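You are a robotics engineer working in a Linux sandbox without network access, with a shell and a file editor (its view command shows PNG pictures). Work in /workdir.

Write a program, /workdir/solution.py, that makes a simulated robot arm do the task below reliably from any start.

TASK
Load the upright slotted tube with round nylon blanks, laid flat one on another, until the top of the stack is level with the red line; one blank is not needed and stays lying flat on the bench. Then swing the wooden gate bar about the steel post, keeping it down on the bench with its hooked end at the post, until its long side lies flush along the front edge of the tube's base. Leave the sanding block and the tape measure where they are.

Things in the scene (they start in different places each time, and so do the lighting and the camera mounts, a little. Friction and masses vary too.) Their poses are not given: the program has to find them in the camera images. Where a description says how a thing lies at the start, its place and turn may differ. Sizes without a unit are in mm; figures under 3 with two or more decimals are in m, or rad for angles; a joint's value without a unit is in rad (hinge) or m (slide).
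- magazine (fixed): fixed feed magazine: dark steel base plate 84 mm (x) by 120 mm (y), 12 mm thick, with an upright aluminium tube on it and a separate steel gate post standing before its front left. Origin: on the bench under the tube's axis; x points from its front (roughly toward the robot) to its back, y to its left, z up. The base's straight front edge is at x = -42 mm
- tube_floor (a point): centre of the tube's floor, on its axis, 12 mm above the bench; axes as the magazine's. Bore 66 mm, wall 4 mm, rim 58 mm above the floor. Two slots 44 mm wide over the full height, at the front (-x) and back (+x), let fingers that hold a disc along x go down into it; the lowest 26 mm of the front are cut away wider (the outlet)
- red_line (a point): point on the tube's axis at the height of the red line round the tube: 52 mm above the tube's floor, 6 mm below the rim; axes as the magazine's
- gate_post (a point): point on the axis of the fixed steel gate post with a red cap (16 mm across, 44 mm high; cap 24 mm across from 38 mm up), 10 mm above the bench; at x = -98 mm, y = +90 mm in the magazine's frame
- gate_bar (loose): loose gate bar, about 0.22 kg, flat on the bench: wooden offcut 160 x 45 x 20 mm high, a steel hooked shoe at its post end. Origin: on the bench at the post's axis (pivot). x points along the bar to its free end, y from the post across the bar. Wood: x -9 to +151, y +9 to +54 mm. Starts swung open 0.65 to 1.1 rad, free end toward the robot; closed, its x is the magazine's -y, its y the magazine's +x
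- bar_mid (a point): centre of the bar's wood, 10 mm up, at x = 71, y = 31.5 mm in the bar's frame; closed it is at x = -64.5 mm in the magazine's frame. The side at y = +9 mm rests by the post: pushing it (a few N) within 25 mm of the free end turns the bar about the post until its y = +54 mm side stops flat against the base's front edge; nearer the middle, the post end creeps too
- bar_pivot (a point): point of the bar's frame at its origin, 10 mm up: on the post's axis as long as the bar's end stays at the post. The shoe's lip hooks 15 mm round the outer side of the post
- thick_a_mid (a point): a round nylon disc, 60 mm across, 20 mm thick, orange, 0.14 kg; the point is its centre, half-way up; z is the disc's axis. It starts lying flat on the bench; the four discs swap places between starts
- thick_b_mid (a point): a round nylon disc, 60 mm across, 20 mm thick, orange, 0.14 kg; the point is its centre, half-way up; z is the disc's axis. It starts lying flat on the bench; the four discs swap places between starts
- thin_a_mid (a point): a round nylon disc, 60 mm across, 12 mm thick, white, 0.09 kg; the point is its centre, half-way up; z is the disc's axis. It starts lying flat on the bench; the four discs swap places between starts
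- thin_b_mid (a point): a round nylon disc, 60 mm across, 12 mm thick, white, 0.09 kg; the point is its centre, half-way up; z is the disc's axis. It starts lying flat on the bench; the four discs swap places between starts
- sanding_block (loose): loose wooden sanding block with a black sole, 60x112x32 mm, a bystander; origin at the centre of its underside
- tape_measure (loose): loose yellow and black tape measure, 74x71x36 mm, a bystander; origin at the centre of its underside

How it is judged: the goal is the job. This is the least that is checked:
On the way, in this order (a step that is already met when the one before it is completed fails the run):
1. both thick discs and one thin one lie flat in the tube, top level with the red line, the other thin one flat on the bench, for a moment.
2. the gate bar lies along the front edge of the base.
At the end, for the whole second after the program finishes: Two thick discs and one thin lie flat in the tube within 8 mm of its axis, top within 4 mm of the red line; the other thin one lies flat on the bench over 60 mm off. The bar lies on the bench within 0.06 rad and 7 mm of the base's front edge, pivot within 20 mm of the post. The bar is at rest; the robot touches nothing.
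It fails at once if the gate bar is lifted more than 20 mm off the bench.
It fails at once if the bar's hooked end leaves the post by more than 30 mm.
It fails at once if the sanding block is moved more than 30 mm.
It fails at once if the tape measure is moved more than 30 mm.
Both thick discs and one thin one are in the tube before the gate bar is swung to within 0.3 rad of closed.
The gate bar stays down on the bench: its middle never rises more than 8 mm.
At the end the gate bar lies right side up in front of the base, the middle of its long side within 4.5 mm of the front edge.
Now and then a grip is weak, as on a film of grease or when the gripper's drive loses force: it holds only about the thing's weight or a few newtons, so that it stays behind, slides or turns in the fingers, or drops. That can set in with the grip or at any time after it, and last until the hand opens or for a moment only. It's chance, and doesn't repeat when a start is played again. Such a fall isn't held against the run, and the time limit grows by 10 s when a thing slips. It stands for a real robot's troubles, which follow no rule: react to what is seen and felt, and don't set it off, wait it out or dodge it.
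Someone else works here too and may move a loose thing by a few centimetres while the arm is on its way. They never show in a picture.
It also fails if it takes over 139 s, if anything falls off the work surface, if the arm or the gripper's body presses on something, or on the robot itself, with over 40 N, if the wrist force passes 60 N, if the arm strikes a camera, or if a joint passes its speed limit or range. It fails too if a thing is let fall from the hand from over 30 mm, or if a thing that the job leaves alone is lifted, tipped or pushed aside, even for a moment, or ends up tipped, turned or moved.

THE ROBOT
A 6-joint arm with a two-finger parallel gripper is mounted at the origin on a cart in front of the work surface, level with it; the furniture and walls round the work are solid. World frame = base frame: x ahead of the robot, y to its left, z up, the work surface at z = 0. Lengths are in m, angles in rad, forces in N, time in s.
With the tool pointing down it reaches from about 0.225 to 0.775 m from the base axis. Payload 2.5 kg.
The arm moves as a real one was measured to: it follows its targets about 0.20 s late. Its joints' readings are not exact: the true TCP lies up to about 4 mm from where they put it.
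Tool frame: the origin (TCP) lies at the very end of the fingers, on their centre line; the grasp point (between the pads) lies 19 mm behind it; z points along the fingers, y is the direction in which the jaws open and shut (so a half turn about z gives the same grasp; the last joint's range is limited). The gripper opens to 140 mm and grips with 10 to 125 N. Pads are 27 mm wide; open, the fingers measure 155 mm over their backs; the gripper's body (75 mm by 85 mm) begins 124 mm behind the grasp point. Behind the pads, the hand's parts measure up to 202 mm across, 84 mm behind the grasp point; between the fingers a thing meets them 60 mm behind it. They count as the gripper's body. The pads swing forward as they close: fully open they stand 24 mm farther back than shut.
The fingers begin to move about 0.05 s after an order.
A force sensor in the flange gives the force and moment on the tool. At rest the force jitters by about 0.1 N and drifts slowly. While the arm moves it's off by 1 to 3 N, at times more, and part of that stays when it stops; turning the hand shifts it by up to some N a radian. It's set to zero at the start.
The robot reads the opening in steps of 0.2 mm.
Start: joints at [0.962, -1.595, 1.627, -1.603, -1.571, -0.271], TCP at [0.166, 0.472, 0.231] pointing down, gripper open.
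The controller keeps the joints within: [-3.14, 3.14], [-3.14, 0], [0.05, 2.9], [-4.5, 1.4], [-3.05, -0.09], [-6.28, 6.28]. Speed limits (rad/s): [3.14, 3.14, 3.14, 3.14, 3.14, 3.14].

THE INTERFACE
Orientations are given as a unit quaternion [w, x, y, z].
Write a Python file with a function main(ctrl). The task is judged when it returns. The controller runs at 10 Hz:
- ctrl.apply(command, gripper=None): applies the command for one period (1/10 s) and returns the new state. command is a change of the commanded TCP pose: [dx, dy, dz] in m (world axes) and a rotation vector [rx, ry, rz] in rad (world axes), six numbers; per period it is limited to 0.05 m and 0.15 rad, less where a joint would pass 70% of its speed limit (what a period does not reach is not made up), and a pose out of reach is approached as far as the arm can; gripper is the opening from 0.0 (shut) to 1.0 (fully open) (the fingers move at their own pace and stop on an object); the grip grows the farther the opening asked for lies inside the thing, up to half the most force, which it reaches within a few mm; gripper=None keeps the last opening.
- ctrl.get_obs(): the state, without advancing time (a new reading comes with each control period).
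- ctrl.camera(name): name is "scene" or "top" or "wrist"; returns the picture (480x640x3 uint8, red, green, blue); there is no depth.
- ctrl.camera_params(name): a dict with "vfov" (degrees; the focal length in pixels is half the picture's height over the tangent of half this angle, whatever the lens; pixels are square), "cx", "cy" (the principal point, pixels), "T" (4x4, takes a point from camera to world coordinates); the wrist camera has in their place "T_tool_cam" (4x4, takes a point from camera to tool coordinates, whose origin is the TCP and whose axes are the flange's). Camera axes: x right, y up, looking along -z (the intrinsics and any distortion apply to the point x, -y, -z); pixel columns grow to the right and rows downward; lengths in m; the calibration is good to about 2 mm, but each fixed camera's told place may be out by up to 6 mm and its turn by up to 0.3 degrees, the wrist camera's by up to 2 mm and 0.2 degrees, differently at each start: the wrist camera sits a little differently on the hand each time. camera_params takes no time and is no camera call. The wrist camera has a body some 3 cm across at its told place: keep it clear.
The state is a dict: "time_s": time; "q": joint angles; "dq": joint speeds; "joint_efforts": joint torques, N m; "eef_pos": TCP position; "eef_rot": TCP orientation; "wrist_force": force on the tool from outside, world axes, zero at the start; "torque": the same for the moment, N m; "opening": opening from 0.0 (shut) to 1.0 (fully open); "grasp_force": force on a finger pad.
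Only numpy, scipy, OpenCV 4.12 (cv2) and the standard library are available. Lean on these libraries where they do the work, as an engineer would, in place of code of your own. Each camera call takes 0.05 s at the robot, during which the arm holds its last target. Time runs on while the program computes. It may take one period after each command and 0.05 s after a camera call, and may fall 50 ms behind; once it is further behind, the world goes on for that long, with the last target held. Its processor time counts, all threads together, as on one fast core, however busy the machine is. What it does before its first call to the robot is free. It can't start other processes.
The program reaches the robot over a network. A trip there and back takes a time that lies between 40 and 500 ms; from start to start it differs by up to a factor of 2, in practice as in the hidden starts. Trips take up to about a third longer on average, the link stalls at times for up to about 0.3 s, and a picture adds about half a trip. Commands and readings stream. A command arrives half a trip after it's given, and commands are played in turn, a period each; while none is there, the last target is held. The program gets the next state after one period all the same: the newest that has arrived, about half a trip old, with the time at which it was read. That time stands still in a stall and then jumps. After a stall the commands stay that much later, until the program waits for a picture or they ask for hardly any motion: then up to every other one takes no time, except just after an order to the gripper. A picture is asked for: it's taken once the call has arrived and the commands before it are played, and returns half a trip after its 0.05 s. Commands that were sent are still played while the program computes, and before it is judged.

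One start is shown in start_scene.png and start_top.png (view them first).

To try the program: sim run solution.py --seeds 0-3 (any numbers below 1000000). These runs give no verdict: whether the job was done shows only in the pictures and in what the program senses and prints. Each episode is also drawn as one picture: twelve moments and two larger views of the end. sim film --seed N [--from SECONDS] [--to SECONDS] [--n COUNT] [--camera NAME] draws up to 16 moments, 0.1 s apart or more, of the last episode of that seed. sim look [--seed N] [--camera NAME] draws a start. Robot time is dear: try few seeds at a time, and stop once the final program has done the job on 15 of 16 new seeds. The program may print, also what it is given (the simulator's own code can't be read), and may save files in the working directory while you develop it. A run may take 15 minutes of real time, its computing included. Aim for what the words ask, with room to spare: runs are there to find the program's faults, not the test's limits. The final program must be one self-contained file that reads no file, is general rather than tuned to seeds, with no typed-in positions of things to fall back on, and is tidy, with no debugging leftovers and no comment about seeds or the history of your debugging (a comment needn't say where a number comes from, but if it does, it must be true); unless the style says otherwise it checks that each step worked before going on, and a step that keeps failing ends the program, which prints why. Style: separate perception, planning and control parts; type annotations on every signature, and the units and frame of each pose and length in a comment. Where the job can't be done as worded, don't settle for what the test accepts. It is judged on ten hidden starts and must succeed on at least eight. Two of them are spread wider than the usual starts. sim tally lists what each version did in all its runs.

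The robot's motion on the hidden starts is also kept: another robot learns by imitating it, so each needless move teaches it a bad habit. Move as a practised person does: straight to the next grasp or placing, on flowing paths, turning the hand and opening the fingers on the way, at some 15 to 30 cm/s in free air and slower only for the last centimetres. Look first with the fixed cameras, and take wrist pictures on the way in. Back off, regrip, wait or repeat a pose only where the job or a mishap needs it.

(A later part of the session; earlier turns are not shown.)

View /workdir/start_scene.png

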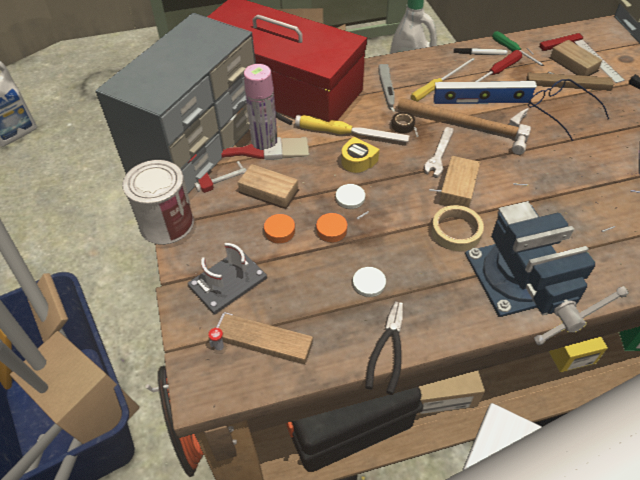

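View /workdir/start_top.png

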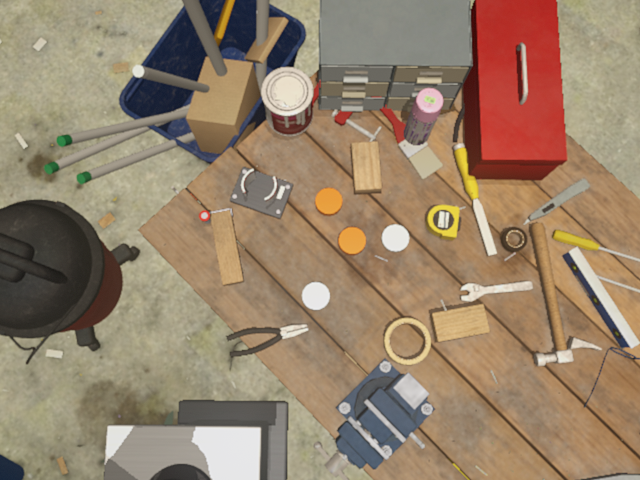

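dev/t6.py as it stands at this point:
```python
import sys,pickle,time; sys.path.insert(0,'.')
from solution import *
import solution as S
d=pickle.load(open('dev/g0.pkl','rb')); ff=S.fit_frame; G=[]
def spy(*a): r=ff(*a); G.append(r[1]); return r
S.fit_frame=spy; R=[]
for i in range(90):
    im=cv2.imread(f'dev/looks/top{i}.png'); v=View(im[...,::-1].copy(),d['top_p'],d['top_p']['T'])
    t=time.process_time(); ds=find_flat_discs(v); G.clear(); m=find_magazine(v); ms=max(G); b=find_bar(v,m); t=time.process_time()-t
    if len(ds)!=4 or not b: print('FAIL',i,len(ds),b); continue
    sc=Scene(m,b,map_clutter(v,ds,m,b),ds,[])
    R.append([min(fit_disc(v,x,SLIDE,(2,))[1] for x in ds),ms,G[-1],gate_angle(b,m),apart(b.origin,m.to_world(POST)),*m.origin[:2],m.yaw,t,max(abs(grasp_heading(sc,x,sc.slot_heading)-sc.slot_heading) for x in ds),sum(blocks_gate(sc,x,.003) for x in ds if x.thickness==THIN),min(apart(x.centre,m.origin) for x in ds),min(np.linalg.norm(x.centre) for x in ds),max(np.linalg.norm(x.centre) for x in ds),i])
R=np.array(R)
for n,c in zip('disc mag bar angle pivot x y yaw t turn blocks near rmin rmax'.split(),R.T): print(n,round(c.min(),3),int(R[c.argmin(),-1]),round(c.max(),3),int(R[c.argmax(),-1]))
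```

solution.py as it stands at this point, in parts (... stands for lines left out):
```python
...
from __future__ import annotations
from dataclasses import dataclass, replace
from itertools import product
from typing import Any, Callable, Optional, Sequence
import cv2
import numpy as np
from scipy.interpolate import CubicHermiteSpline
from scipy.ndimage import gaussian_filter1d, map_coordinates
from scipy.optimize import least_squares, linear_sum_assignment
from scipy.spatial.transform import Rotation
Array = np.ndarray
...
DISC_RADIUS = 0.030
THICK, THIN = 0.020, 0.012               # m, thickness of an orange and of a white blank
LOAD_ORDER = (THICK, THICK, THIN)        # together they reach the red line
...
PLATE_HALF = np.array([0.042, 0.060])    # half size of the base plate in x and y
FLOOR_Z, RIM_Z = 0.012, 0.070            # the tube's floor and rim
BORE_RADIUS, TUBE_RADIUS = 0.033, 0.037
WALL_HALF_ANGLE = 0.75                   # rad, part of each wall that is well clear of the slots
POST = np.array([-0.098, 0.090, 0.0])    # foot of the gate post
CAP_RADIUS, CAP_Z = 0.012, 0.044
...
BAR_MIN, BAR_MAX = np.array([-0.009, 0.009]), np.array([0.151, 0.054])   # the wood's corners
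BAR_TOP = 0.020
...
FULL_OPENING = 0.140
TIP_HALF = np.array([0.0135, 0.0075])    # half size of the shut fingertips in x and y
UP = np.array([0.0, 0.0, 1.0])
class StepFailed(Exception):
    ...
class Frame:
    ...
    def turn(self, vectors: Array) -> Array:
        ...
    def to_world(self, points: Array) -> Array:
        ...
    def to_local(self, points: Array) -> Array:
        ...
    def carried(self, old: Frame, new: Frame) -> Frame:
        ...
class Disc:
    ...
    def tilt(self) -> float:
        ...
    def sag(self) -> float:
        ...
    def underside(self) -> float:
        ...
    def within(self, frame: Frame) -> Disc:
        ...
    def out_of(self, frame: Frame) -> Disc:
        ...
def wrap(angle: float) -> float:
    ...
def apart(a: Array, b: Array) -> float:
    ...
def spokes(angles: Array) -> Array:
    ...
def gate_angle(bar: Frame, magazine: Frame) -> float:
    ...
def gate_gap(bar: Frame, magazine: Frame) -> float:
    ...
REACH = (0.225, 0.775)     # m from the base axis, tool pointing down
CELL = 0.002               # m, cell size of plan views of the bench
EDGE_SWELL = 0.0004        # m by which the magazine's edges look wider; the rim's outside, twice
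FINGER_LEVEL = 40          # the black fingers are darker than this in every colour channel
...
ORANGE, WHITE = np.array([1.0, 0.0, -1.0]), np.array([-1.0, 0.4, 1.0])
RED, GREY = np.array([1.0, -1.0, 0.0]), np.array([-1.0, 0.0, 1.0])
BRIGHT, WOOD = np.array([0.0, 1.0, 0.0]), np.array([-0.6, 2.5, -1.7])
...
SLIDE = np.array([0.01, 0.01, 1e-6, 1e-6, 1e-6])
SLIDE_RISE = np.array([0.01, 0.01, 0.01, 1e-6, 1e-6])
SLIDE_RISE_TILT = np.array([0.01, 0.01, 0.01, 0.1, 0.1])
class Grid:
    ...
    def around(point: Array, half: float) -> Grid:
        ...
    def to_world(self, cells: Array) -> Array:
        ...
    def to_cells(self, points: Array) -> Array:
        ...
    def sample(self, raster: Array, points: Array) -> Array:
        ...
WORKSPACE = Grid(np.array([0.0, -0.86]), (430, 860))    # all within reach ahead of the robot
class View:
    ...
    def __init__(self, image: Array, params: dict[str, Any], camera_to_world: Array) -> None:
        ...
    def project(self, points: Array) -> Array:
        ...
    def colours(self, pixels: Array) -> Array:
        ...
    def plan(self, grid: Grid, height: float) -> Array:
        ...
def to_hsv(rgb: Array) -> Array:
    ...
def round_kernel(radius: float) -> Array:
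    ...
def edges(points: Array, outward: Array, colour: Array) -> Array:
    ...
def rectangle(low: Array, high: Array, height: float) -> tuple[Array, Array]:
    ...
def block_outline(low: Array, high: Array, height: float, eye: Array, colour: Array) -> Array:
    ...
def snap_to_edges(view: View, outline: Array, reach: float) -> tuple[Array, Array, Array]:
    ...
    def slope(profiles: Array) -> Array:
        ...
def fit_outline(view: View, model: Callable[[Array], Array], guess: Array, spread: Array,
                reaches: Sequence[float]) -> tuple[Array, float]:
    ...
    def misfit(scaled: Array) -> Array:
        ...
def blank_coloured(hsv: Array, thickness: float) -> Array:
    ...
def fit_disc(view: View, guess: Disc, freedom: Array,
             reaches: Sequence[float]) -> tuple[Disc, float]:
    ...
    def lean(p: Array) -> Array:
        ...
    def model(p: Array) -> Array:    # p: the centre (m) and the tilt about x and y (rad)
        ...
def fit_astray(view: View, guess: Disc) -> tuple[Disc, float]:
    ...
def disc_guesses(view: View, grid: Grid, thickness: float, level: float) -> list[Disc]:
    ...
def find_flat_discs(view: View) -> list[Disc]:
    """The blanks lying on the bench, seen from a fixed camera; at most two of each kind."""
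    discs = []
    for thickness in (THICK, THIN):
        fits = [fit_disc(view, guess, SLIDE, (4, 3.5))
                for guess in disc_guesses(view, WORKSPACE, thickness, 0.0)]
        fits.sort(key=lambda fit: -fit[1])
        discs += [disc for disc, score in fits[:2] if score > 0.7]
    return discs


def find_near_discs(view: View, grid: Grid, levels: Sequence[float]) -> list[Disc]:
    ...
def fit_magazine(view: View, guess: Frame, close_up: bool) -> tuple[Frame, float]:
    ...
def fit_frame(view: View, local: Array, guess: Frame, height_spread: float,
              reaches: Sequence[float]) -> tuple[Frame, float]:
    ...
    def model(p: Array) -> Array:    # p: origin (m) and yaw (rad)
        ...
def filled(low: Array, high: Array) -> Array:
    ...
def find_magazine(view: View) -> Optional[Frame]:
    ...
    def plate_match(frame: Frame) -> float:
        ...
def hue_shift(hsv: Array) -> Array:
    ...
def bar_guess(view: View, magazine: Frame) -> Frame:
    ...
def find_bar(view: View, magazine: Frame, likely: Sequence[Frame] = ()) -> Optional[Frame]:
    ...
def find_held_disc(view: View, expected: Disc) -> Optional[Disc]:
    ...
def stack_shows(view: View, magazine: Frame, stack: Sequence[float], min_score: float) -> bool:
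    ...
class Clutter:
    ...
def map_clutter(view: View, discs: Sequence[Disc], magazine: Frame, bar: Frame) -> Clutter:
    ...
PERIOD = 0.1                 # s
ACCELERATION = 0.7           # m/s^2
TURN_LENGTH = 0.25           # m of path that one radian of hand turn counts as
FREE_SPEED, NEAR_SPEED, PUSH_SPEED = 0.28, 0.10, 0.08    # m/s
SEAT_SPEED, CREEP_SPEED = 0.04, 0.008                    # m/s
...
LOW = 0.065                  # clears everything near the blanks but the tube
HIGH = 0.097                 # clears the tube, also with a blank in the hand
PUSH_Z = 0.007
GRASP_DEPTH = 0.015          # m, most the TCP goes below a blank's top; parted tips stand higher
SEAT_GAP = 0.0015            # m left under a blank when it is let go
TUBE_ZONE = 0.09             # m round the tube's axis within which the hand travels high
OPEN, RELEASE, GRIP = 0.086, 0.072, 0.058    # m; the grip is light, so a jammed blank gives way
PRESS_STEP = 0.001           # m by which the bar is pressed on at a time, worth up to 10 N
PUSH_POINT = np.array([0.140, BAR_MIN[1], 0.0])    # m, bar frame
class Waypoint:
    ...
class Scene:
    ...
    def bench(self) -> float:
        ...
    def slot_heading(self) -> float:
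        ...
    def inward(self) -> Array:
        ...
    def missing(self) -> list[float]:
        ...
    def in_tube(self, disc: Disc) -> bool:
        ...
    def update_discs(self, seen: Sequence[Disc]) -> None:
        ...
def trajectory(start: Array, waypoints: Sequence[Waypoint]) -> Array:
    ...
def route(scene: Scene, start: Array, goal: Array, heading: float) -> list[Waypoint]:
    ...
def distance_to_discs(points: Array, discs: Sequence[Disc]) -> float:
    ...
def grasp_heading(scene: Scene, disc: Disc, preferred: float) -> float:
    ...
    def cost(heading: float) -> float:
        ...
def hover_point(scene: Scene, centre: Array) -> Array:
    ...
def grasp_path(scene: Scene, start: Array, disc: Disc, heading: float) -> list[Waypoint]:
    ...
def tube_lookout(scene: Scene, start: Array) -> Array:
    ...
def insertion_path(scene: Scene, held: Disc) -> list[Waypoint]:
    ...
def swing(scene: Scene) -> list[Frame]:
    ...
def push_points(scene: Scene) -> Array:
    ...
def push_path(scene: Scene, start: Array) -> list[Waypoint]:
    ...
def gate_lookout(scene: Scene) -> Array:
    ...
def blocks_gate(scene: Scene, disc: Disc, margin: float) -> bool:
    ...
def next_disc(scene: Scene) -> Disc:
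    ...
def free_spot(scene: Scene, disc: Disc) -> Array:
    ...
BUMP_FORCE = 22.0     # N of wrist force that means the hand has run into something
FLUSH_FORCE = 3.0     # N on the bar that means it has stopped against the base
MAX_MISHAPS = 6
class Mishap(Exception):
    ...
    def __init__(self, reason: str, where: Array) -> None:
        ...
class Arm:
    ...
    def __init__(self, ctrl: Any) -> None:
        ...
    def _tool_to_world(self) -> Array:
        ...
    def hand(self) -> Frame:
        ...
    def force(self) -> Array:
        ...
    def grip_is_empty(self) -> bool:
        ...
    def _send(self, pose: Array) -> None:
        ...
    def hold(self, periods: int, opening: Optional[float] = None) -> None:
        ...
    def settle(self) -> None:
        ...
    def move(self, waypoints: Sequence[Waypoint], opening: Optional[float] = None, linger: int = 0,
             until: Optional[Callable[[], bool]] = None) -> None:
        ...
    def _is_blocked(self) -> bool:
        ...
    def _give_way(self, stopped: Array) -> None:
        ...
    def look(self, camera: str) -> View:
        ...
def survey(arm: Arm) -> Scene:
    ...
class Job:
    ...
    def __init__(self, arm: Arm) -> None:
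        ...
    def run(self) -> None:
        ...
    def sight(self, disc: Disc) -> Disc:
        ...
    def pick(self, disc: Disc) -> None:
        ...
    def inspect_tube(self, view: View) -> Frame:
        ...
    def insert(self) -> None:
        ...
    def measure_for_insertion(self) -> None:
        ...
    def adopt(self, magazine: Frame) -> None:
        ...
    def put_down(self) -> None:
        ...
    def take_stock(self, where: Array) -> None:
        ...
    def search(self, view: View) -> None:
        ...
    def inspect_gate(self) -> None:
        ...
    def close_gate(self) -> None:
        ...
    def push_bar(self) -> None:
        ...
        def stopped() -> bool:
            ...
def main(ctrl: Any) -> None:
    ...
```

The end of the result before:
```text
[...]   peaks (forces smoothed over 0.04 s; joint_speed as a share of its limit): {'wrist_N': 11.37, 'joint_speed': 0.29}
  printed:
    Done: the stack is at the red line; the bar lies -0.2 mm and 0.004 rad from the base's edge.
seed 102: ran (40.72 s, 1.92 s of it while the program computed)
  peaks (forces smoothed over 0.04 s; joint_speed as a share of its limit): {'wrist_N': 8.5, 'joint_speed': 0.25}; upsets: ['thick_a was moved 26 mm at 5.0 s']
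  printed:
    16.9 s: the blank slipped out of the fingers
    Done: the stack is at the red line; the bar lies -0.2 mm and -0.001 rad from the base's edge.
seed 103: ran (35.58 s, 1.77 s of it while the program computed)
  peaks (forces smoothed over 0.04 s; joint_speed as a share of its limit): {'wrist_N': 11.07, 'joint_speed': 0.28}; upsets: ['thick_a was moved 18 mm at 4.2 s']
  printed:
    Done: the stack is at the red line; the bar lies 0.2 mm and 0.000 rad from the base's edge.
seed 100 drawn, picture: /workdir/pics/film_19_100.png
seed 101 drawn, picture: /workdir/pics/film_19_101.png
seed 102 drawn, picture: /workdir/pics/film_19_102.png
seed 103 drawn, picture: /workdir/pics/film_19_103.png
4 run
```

```bash
cd /workdir; cat > dev/t8.py <<'E'
import sys,pickle; sys.path.insert(0,'.')
from solution import *
d=pickle.load(open('dev/g0.pkl','rb')); R=[]
for i in range(90):
    im=cv2.imread(f'dev/looks/top{i}.png'); v=View(im[...,::-1].copy(),d['top_p'],d['top_p']['T'])
    for t in (THICK,THIN):
        for j,g in enumerate(disc_guesses(v,WORKSPACE,t,0.)):
            f,s=fit_disc(v,g,SLIDE,(4,3.5)); ring=spokes(np.arange(0,6.28,.2))
            val=lambda r: np.median(v.colours(v.project(f.centre+r*ring)[None]).max(2))
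            R.append((i,t,j,s,val(.018)/max(1,val(.04)),*f.centre[:2]))
R=np.array(R); np.set_printoptions(precision=3,suppress=True)
print(R[R[:,0]==66]); print(R[(R[:,2]<2)&(R[:,3]<.8)]); print(R[(R[:,2]>=2)&(R[:,3]>.56)]); print(R[R[:,2]<2][:,4].min())
E
python3 dev/t8.py
```

View /workdir/dev/looks/top66.png

```text
[[66.     0.02   0.     0.986  1.441  0.473 -0.352]
 [66.     0.02   1.     0.694  1.314  0.46  -0.494]
 [66.     0.012  0.     1.     1.318  0.617 -0.301]
 [66.     0.012  1.     0.917  1.493  0.551 -0.41 ]
 [66.     0.012  2.     0.553  1.742  0.244 -0.45 ]
 [66.     0.012  3.     0.056  1.032  0.199  0.251]
 [66.     0.012  4.     0.27   1.083  0.366 -0.215]]
[[ 5.     0.02   1.     0.75   1.407  0.541 -0.4  ]
 [21.     0.02   1.     0.736  1.52   0.568 -0.404]
 [57.     0.02   1.     0.722  1.406  0.59  -0.333]
 [66.     0.02   1.     0.694  1.314  0.46  -0.494]]
[[ 9.     0.012  4.     0.619  1.03   0.663 -0.167]
 [10.     0.012  3.     0.569  1.648  0.272 -0.459]
 [17.     0.012  3.     0.589  1.005  0.604 -0.047]
 [30.     0.012  2.     0.569  1.763  0.253 -0.449]
 [34.     0.012  2.     0.569  1.752  0.259 -0.455]
 [41.     0.012  2.     0.569  1.789  0.219 -0.446]
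 [48.     0.012  3.     0.597  1.     0.648 -0.098]
 [53.     0.012  2.     0.569  1.875  0.217 -0.418]
 [56.     0.012  2.     0.569  1.743  0.258 -0.463]
 [87.     0.012  2.     0.569  1.907  0.247 -0.428]]
1.266107201576233
```

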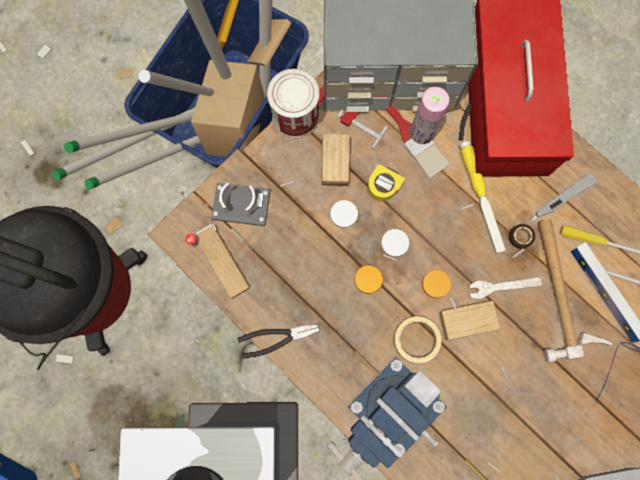

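```bash
cd /workdir; python3 - <<'E'
s=open('solution.py').read()
a="        discs += [disc for disc, score in fits[:2] if score > 0.7]\n"
assert a in s
s=s.replace(a,"        min_score = 0.7 if thickness == THIN else 0.5    # bare steel can pass for white\n        discs += [disc for disc, score in fits[:2] if score > min_score]\n")
open('solution.py','w').write(s)
E
python3 dev/t6.py | head -3; sim run solution.py --seeds 200-207 | tee dev/final.txt
```

```text
disc 0.556 66 1.0 76
mag 0.668 42 0.952 0
bar 0.49 12 0.959 7
seed 200: ran (36.5 s, 1.83 s of it while the program computed)
  peaks (forces smoothed over 0.04 s; joint_speed as a share of its limit): {'wrist_N': 11.95, 'joint_speed': 0.24}
  printed:
    Done: the stack is at the red line; the bar lies 0.3 mm and -0.004 rad from the base's edge.
seed 201: ran (39.89 s, 2.23 s of it while the program computed)
  peaks (forces smoothed over 0.04 s; joint_speed as a share of its limit): {'wrist_N': 12.69, 'joint_speed': 0.32}
  printed:
    24.9 s: the blank slipped out of the fingers
    Done: the stack is at the red line; the bar lies 0.0 mm and 0.003 rad from the base's edge.
seed 202: ran (34.2 s, 1.25 s of it while the program computed)
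  peaks (forces smoothed over 0.04 s; joint_speed as a share of its limit): {'wrist_N': 24.98, 'joint_speed': 0.27}
  printed:
    Done: the stack is at the red line; the bar lies 0.0 mm and -0.004 rad from the base's edge.
seed 203: ran (40.88 s, 1.52 s of it while the program computed)
  peaks (forces smoothed over 0.04 s; joint_speed as a share of its limit): {'wrist_N': 9.44, 'joint_speed': 0.34}; upsets: ['thick_a was moved 23 mm at 3.8 s']
  printed:
    17.2 s: the blank slipped out of the fingers
    Done: the stack is at the red line; the bar lies -0.0 mm and -0.001 rad from the base's edge.
seed 204: ran (37.76 s, 1.42 s of it while the program computed)
  peaks (forces smoothed over 0.04 s; joint_speed as a share of its limit): {'wrist_N': 7.8, 'joint_speed': 0.25}
  printed:
    Done: the stack is at the red line; the bar lies -0.3 mm and -0.002 rad from the base's edge.
seed 205: ran (35.28 s, 1.6 s of it while the program computed)
  peaks (forces smoothed over 0.04 s; joint_speed as a share of its limit): {'wrist_N': 13.99, 'joint_speed': 0.34}; upsets: ['thick_a was moved 21 mm at 4.0 s']
  printed:
    Done: the stack is at the red line; the bar lies -0.2 mm and 0.001 rad from the base's edge.
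seed 206: ran (36.34 s, 1.32 s of it while the program computed)
  peaks (forces smoothed over 0.04 s; joint_speed as a share of its limit): {'wrist_N': 13.48, 'joint_speed': 0.3}; upsets: ['thick_a was moved 22 mm at 3.7 s']
  printed:
    Done: the stack is at the red line; the bar lies -0.1 mm and -0.001 rad from the base's edge.
seed 207: ran (42.93 s, 1.86 s of it while the program computed)
  peaks (forces smoothed over 0.04 s; joint_speed as a share of its limit): {'wrist_N': 12.95, 'joint_speed': 0.27}; upsets: ['thick_a was moved 16 mm at 4.3 s']
  printed:
    17.3 s: the blank slipped out of the fingers
    Done: the stack is at the red line; the bar lies -0.1 mm and 0.001 rad from the base's edge.
seed 200 drawn, picture: /workdir/pics/film_27_200.png
seed 201 drawn, picture: /workdir/pics/film_27_201.png
seed 202 drawn, picture: /workdir/pics/film_27_202.png
seed 203 drawn, picture: /workdir/pics/film_27_203.png
seed 204 drawn, picture: /workdir/pics/film_27_204.png
seed 205 drawn, picture: /workdir/pics/film_27_205.png
seed 206 drawn, picture: /workdir/pics/film_27_206.png
seed 207 drawn, picture: /workdir/pics/film_27_207.png
8 run
```

```bash
cd /workdir; sim run solution.py --seeds 208-215 | tee -a dev/final.txt; python3 - <<'E'
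import cv2,glob,numpy as np
for name,seeds in (('m',range(200,208)),('z',range(208,216))):
    t=[]
    for s in seeds:
        f=cv2.imread(glob.glob(f'pics/film_*_{s}.png')[0])
        x=np.hstack([f[675:,230:560],f[675:,730:1120],np.vstack([f[:225,:300],f[450:675,900:]])])
        t.append(cv2.putText(x.copy(),str(s),(5,440),0,1,(0,255,0),2))
    cv2.imwrite(f'dev/{name}.png',np.vstack([np.hstack(t[i:i+2]) for i in range(0,8,2)]))
E
sim tally
```

View /workdir/dev/m.png

View /workdir/dev/z.png

```text
seed 208: ran (37.86 s, 1.35 s of it while the program computed)
  peaks (forces smoothed over 0.04 s; joint_speed as a share of its limit): {'wrist_N': 10.33, 'joint_speed': 0.3}
  printed:
    Done: the stack is at the red line; the bar lies 0.2 mm and 0.003 rad from the base's edge.
seed 209: ran (36.78 s, 1.61 s of it while the program computed)
  peaks (forces smoothed over 0.04 s; joint_speed as a share of its limit): {'wrist_N': 8.27, 'joint_speed': 0.25}
  printed:
    Done: the stack is at the red line; the bar lies 0.0 mm and -0.004 rad from the base's edge.
seed 210: ran (38.13 s, 1.14 s of it while the program computed)
  peaks (forces smoothed over 0.04 s; joint_speed as a share of its limit): {'wrist_N': 9.93, 'joint_speed': 0.27}; upsets: ['thick_a was moved 23 mm at 4.3 s']
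  printed:
    Done: the stack is at the red line; the bar lies 0.4 mm and -0.005 rad from the base's edge.
seed 211: ran (38.35 s, 1.43 s of it while the program computed)
  peaks (forces smoothed over 0.04 s; joint_speed as a share of its limit): {'wrist_N': 13.93, 'joint_speed': 0.28}; upsets: ['thick_a was moved 22 mm at 4.4 s']
  printed:
    Done: the stack is at the red line; the bar lies -0.1 mm and -0.000 rad from the base's edge.
seed 212: ran (34.73 s, 1.1 s of it while the program computed)
  peaks (forces smoothed over 0.04 s; joint_speed as a share of its limit): {'wrist_N': 8.57, 'joint_speed': 0.26}
  printed:
    Done: the stack is at the red line; the bar lies -0.2 mm and 0.007 rad from the base's edge.
seed 213: ran (37.93 s, 1.58 s of it while the program computed)
  peaks (forces smoothed over 0.04 s; joint_speed as a share of its limit): {'wrist_N': 10.06, 'joint_speed': 0.31}
  printed:
    Done: the stack is at the red line; the bar lies -0.2 mm and 0.002 rad from the base's edge.
seed 214: ran (36.1 s, 0.85 s of it while the program computed)
  peaks (forces smoothed over 0.04 s; joint_speed as a share of its limit): {'wrist_N': 14.26, 'joint_speed': 0.3}; upsets: ['thick_a was moved 24 mm at 3.3 s']
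  printed:
    Done: the stack is at the red line; the bar lies 0.1 mm and 0.003 rad from the base's edge.
seed 215: ran (36.98 s, 0.97 s of it while the program computed)
  peaks (forces smoothed over 0.04 s; joint_speed as a share of its limit): {'wrist_N': 9.17, 'joint_speed': 0.27}; upsets: ['thick_a was moved 25 mm at 3.9 s']
  printed:
    Done: the stack is at the red line; the bar lies -0.1 mm and 0.003 rad from the base's edge.
seed 208 drawn, picture: /workdir/pics/film_35_208.png
seed 209 drawn, picture: /workdir/pics/film_35_209.png
seed 210 drawn, picture: /workdir/pics/film_35_210.png
seed 211 drawn, picture: /workdir/pics/film_35_211.png
seed 212 drawn, picture: /workdir/pics/film_35_212.png
seed 213 drawn, picture: /workdir/pics/film_35_213.png
seed 214 drawn, picture: /workdir/pics/film_35_214.png
seed 215 drawn, picture: /workdir/pics/film_35_215.png
8 run
version 1, dev/grab.py: 1 runs, on seeds 0; peak wrist force 0 N, highest fall 0 mm, largest shift of a thing to be left alone 0 mm
version 2, dev/probe.py: 1 runs, on seeds 0; peak wrist force 16 N, highest fall 0 mm, largest shift of a thing to be left alone 0 mm
version 3, dev/dbg.py: 3 runs, on seeds 1-3; peak wrist force 50 N, highest fall 11 mm, largest shift of a thing to be left alone 0 mm
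version 4, dev/dbg.py: 4 runs, on seeds 2-5; peak wrist force 6 N, highest fall 0 mm, largest shift of a thing to be left alone 0 mm
version 5, dev/dbg.py: 4 runs, on seeds 3-6; peak wrist force 11 N, highest fall 1 mm, largest shift of a thing to be left alone 0 mm
version 6, dev/dbg_inject.py: 1 runs, on seeds 7; peak wrist force 38 N, highest fall 64 mm, largest shift of a thing to be left alone 0 mm
version 7, dev/dbg_inject.py: 1 runs, on seeds 8; peak wrist force 37 N, highest fall 48 mm, largest shift of a thing to be left alone 0 mm
version 8, solution.py: 4 runs, on seeds 100-103; peak wrist force 11 N, highest fall 0 mm, largest shift of a thing to be left alone 0 mm
version 9, solution.py as it stands: 16 runs, on seeds 200-215; peak wrist force 25 N, highest fall 0 mm, largest shift of a thing to be left alone 0 mm
```

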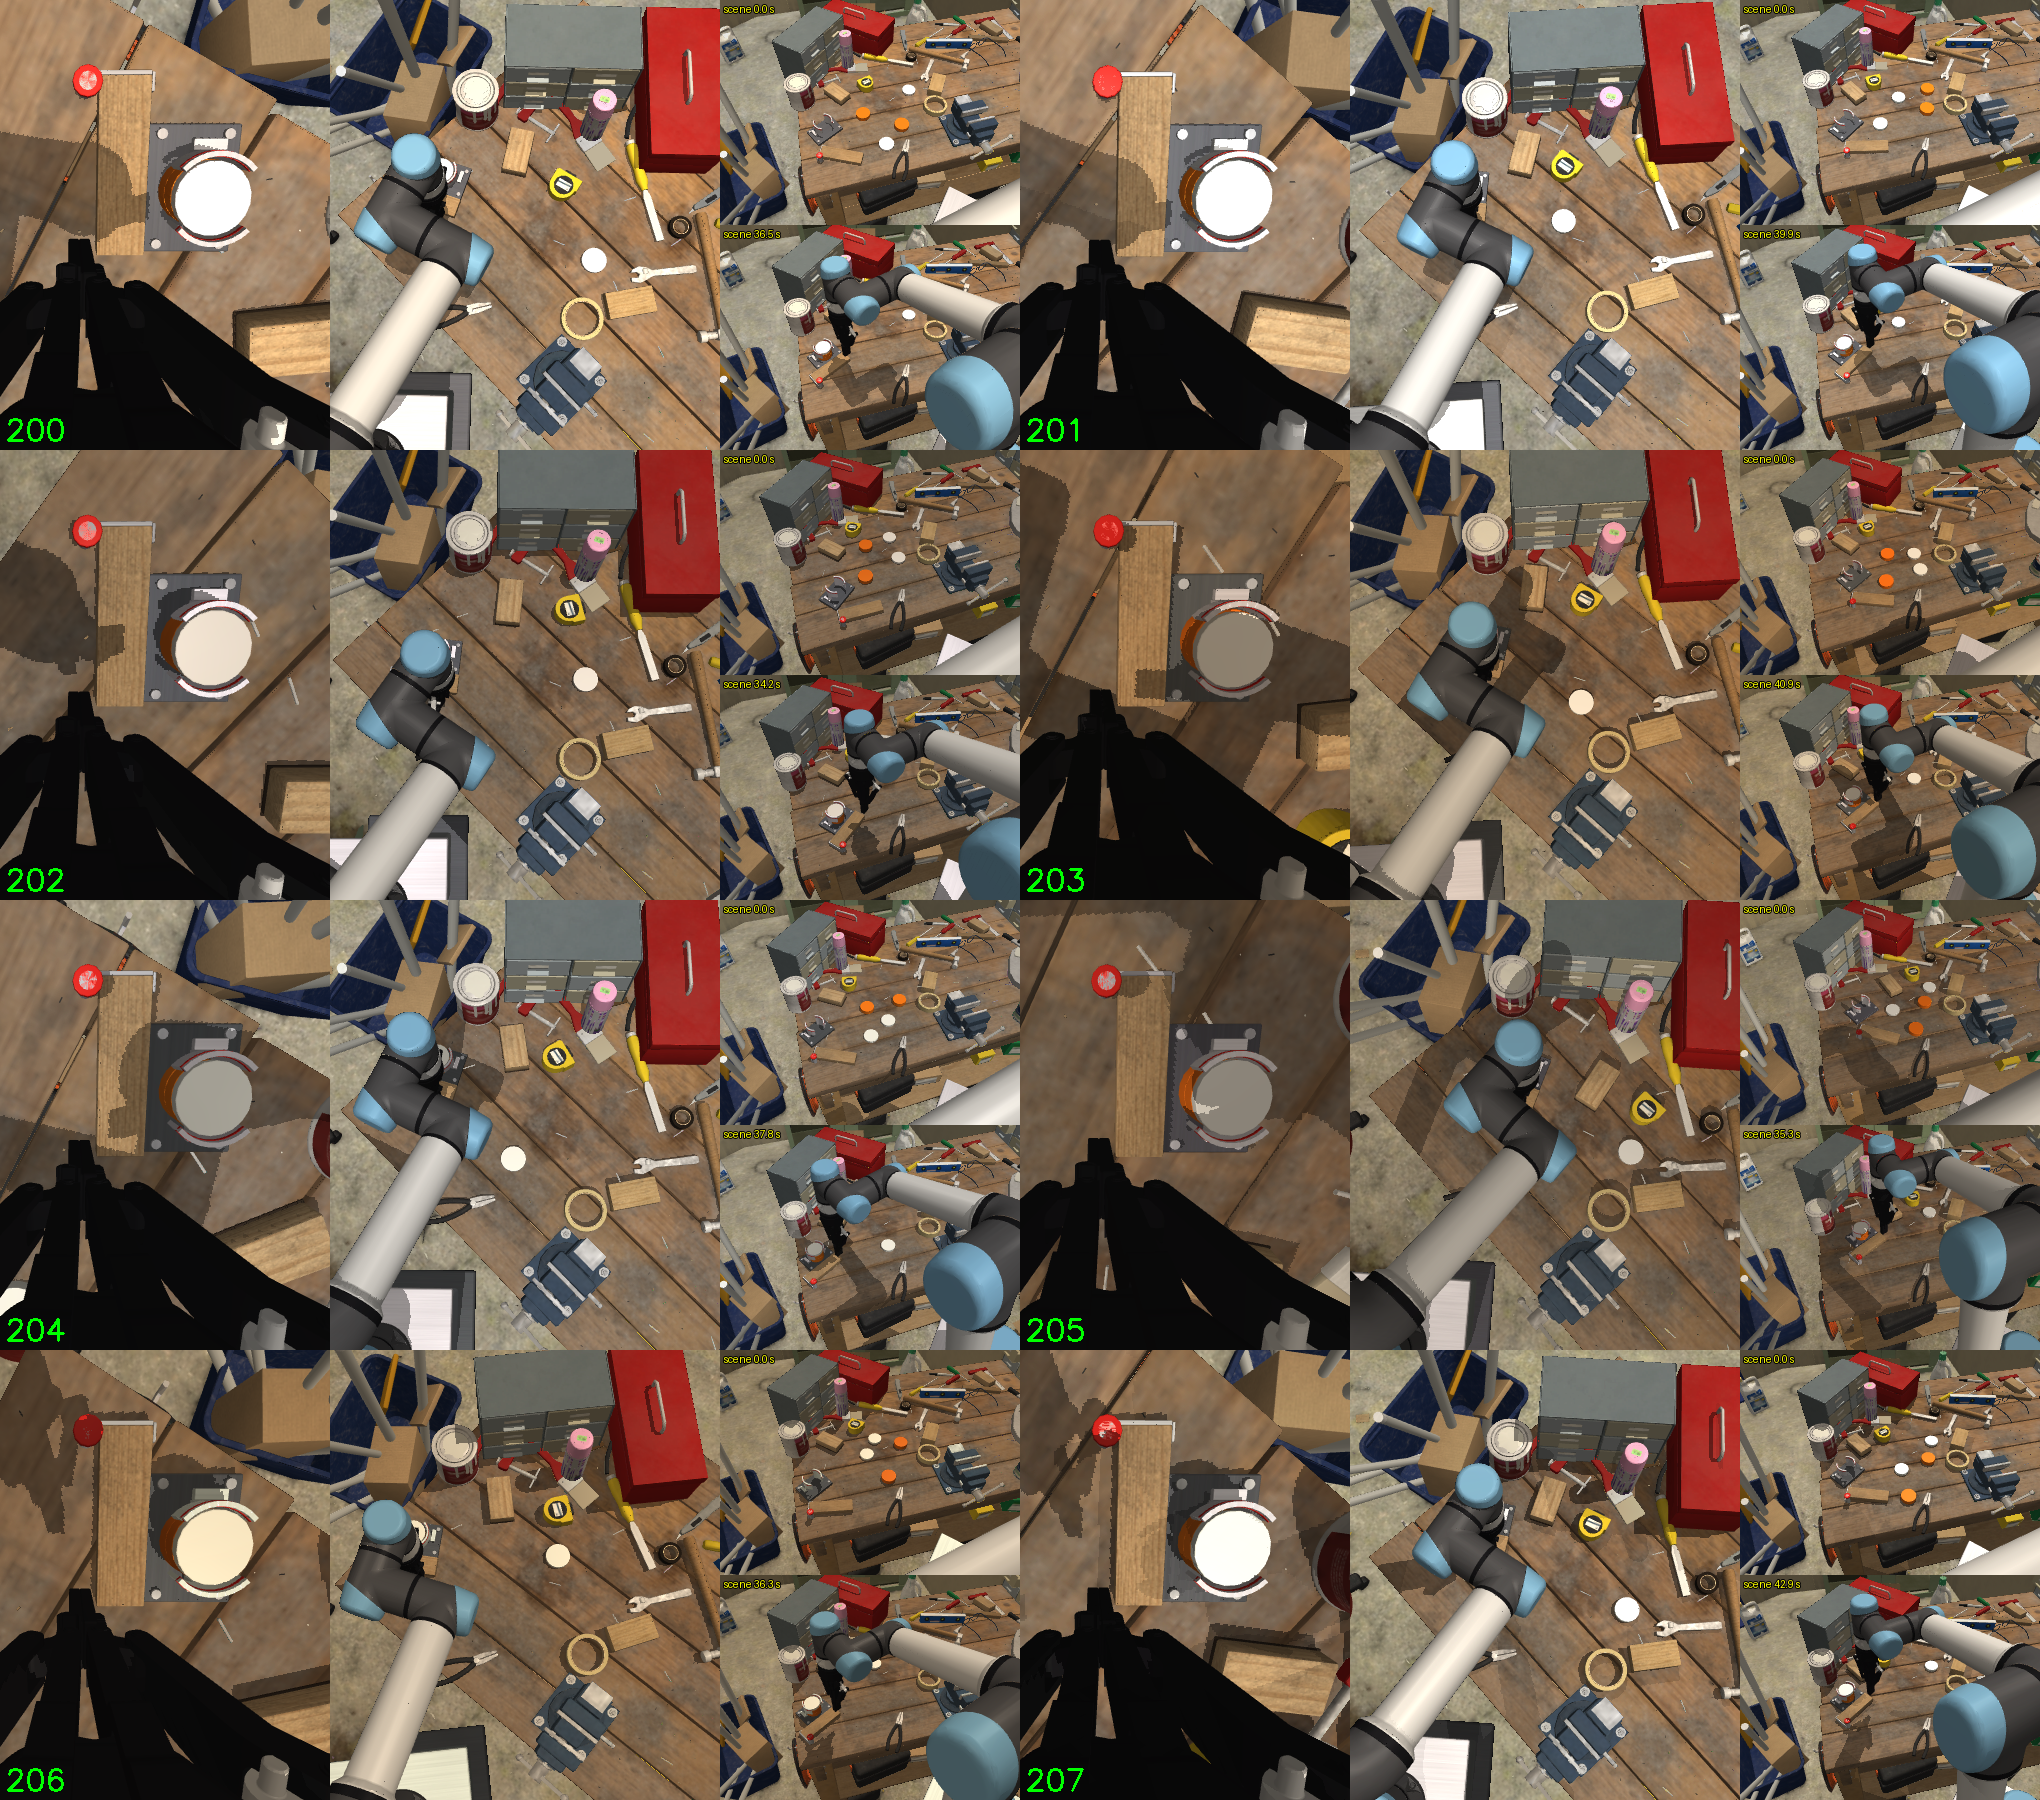

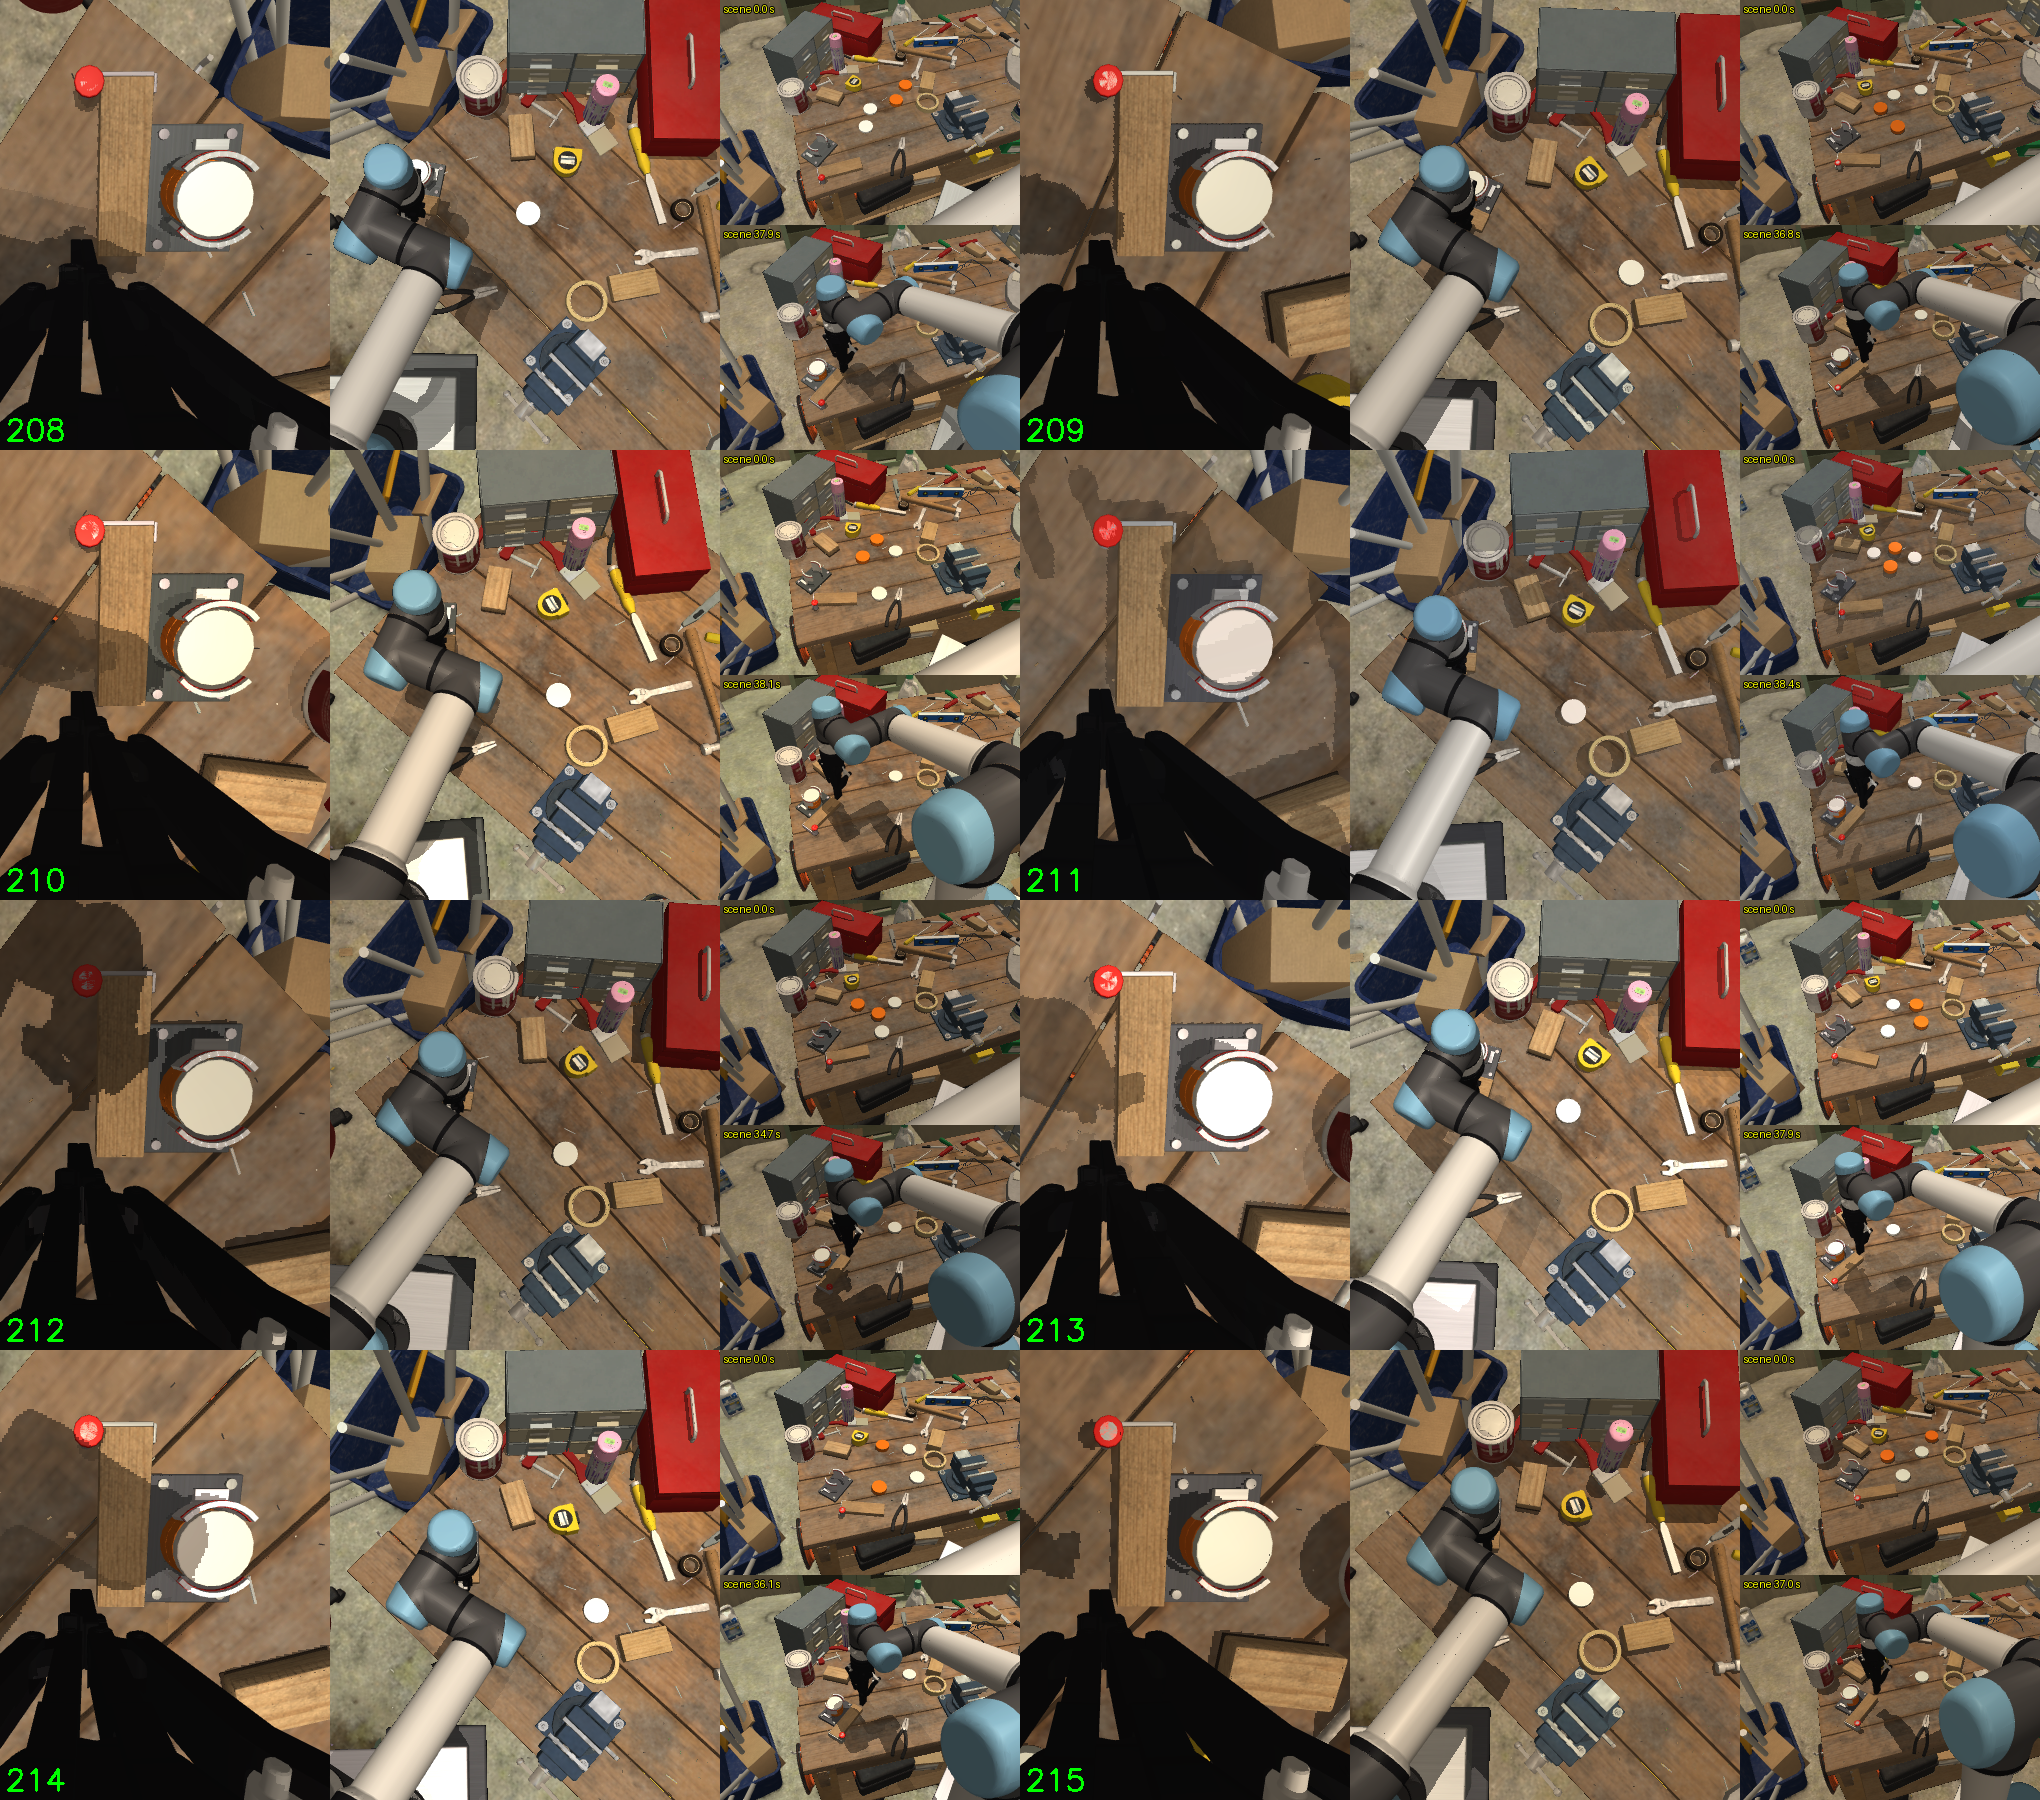

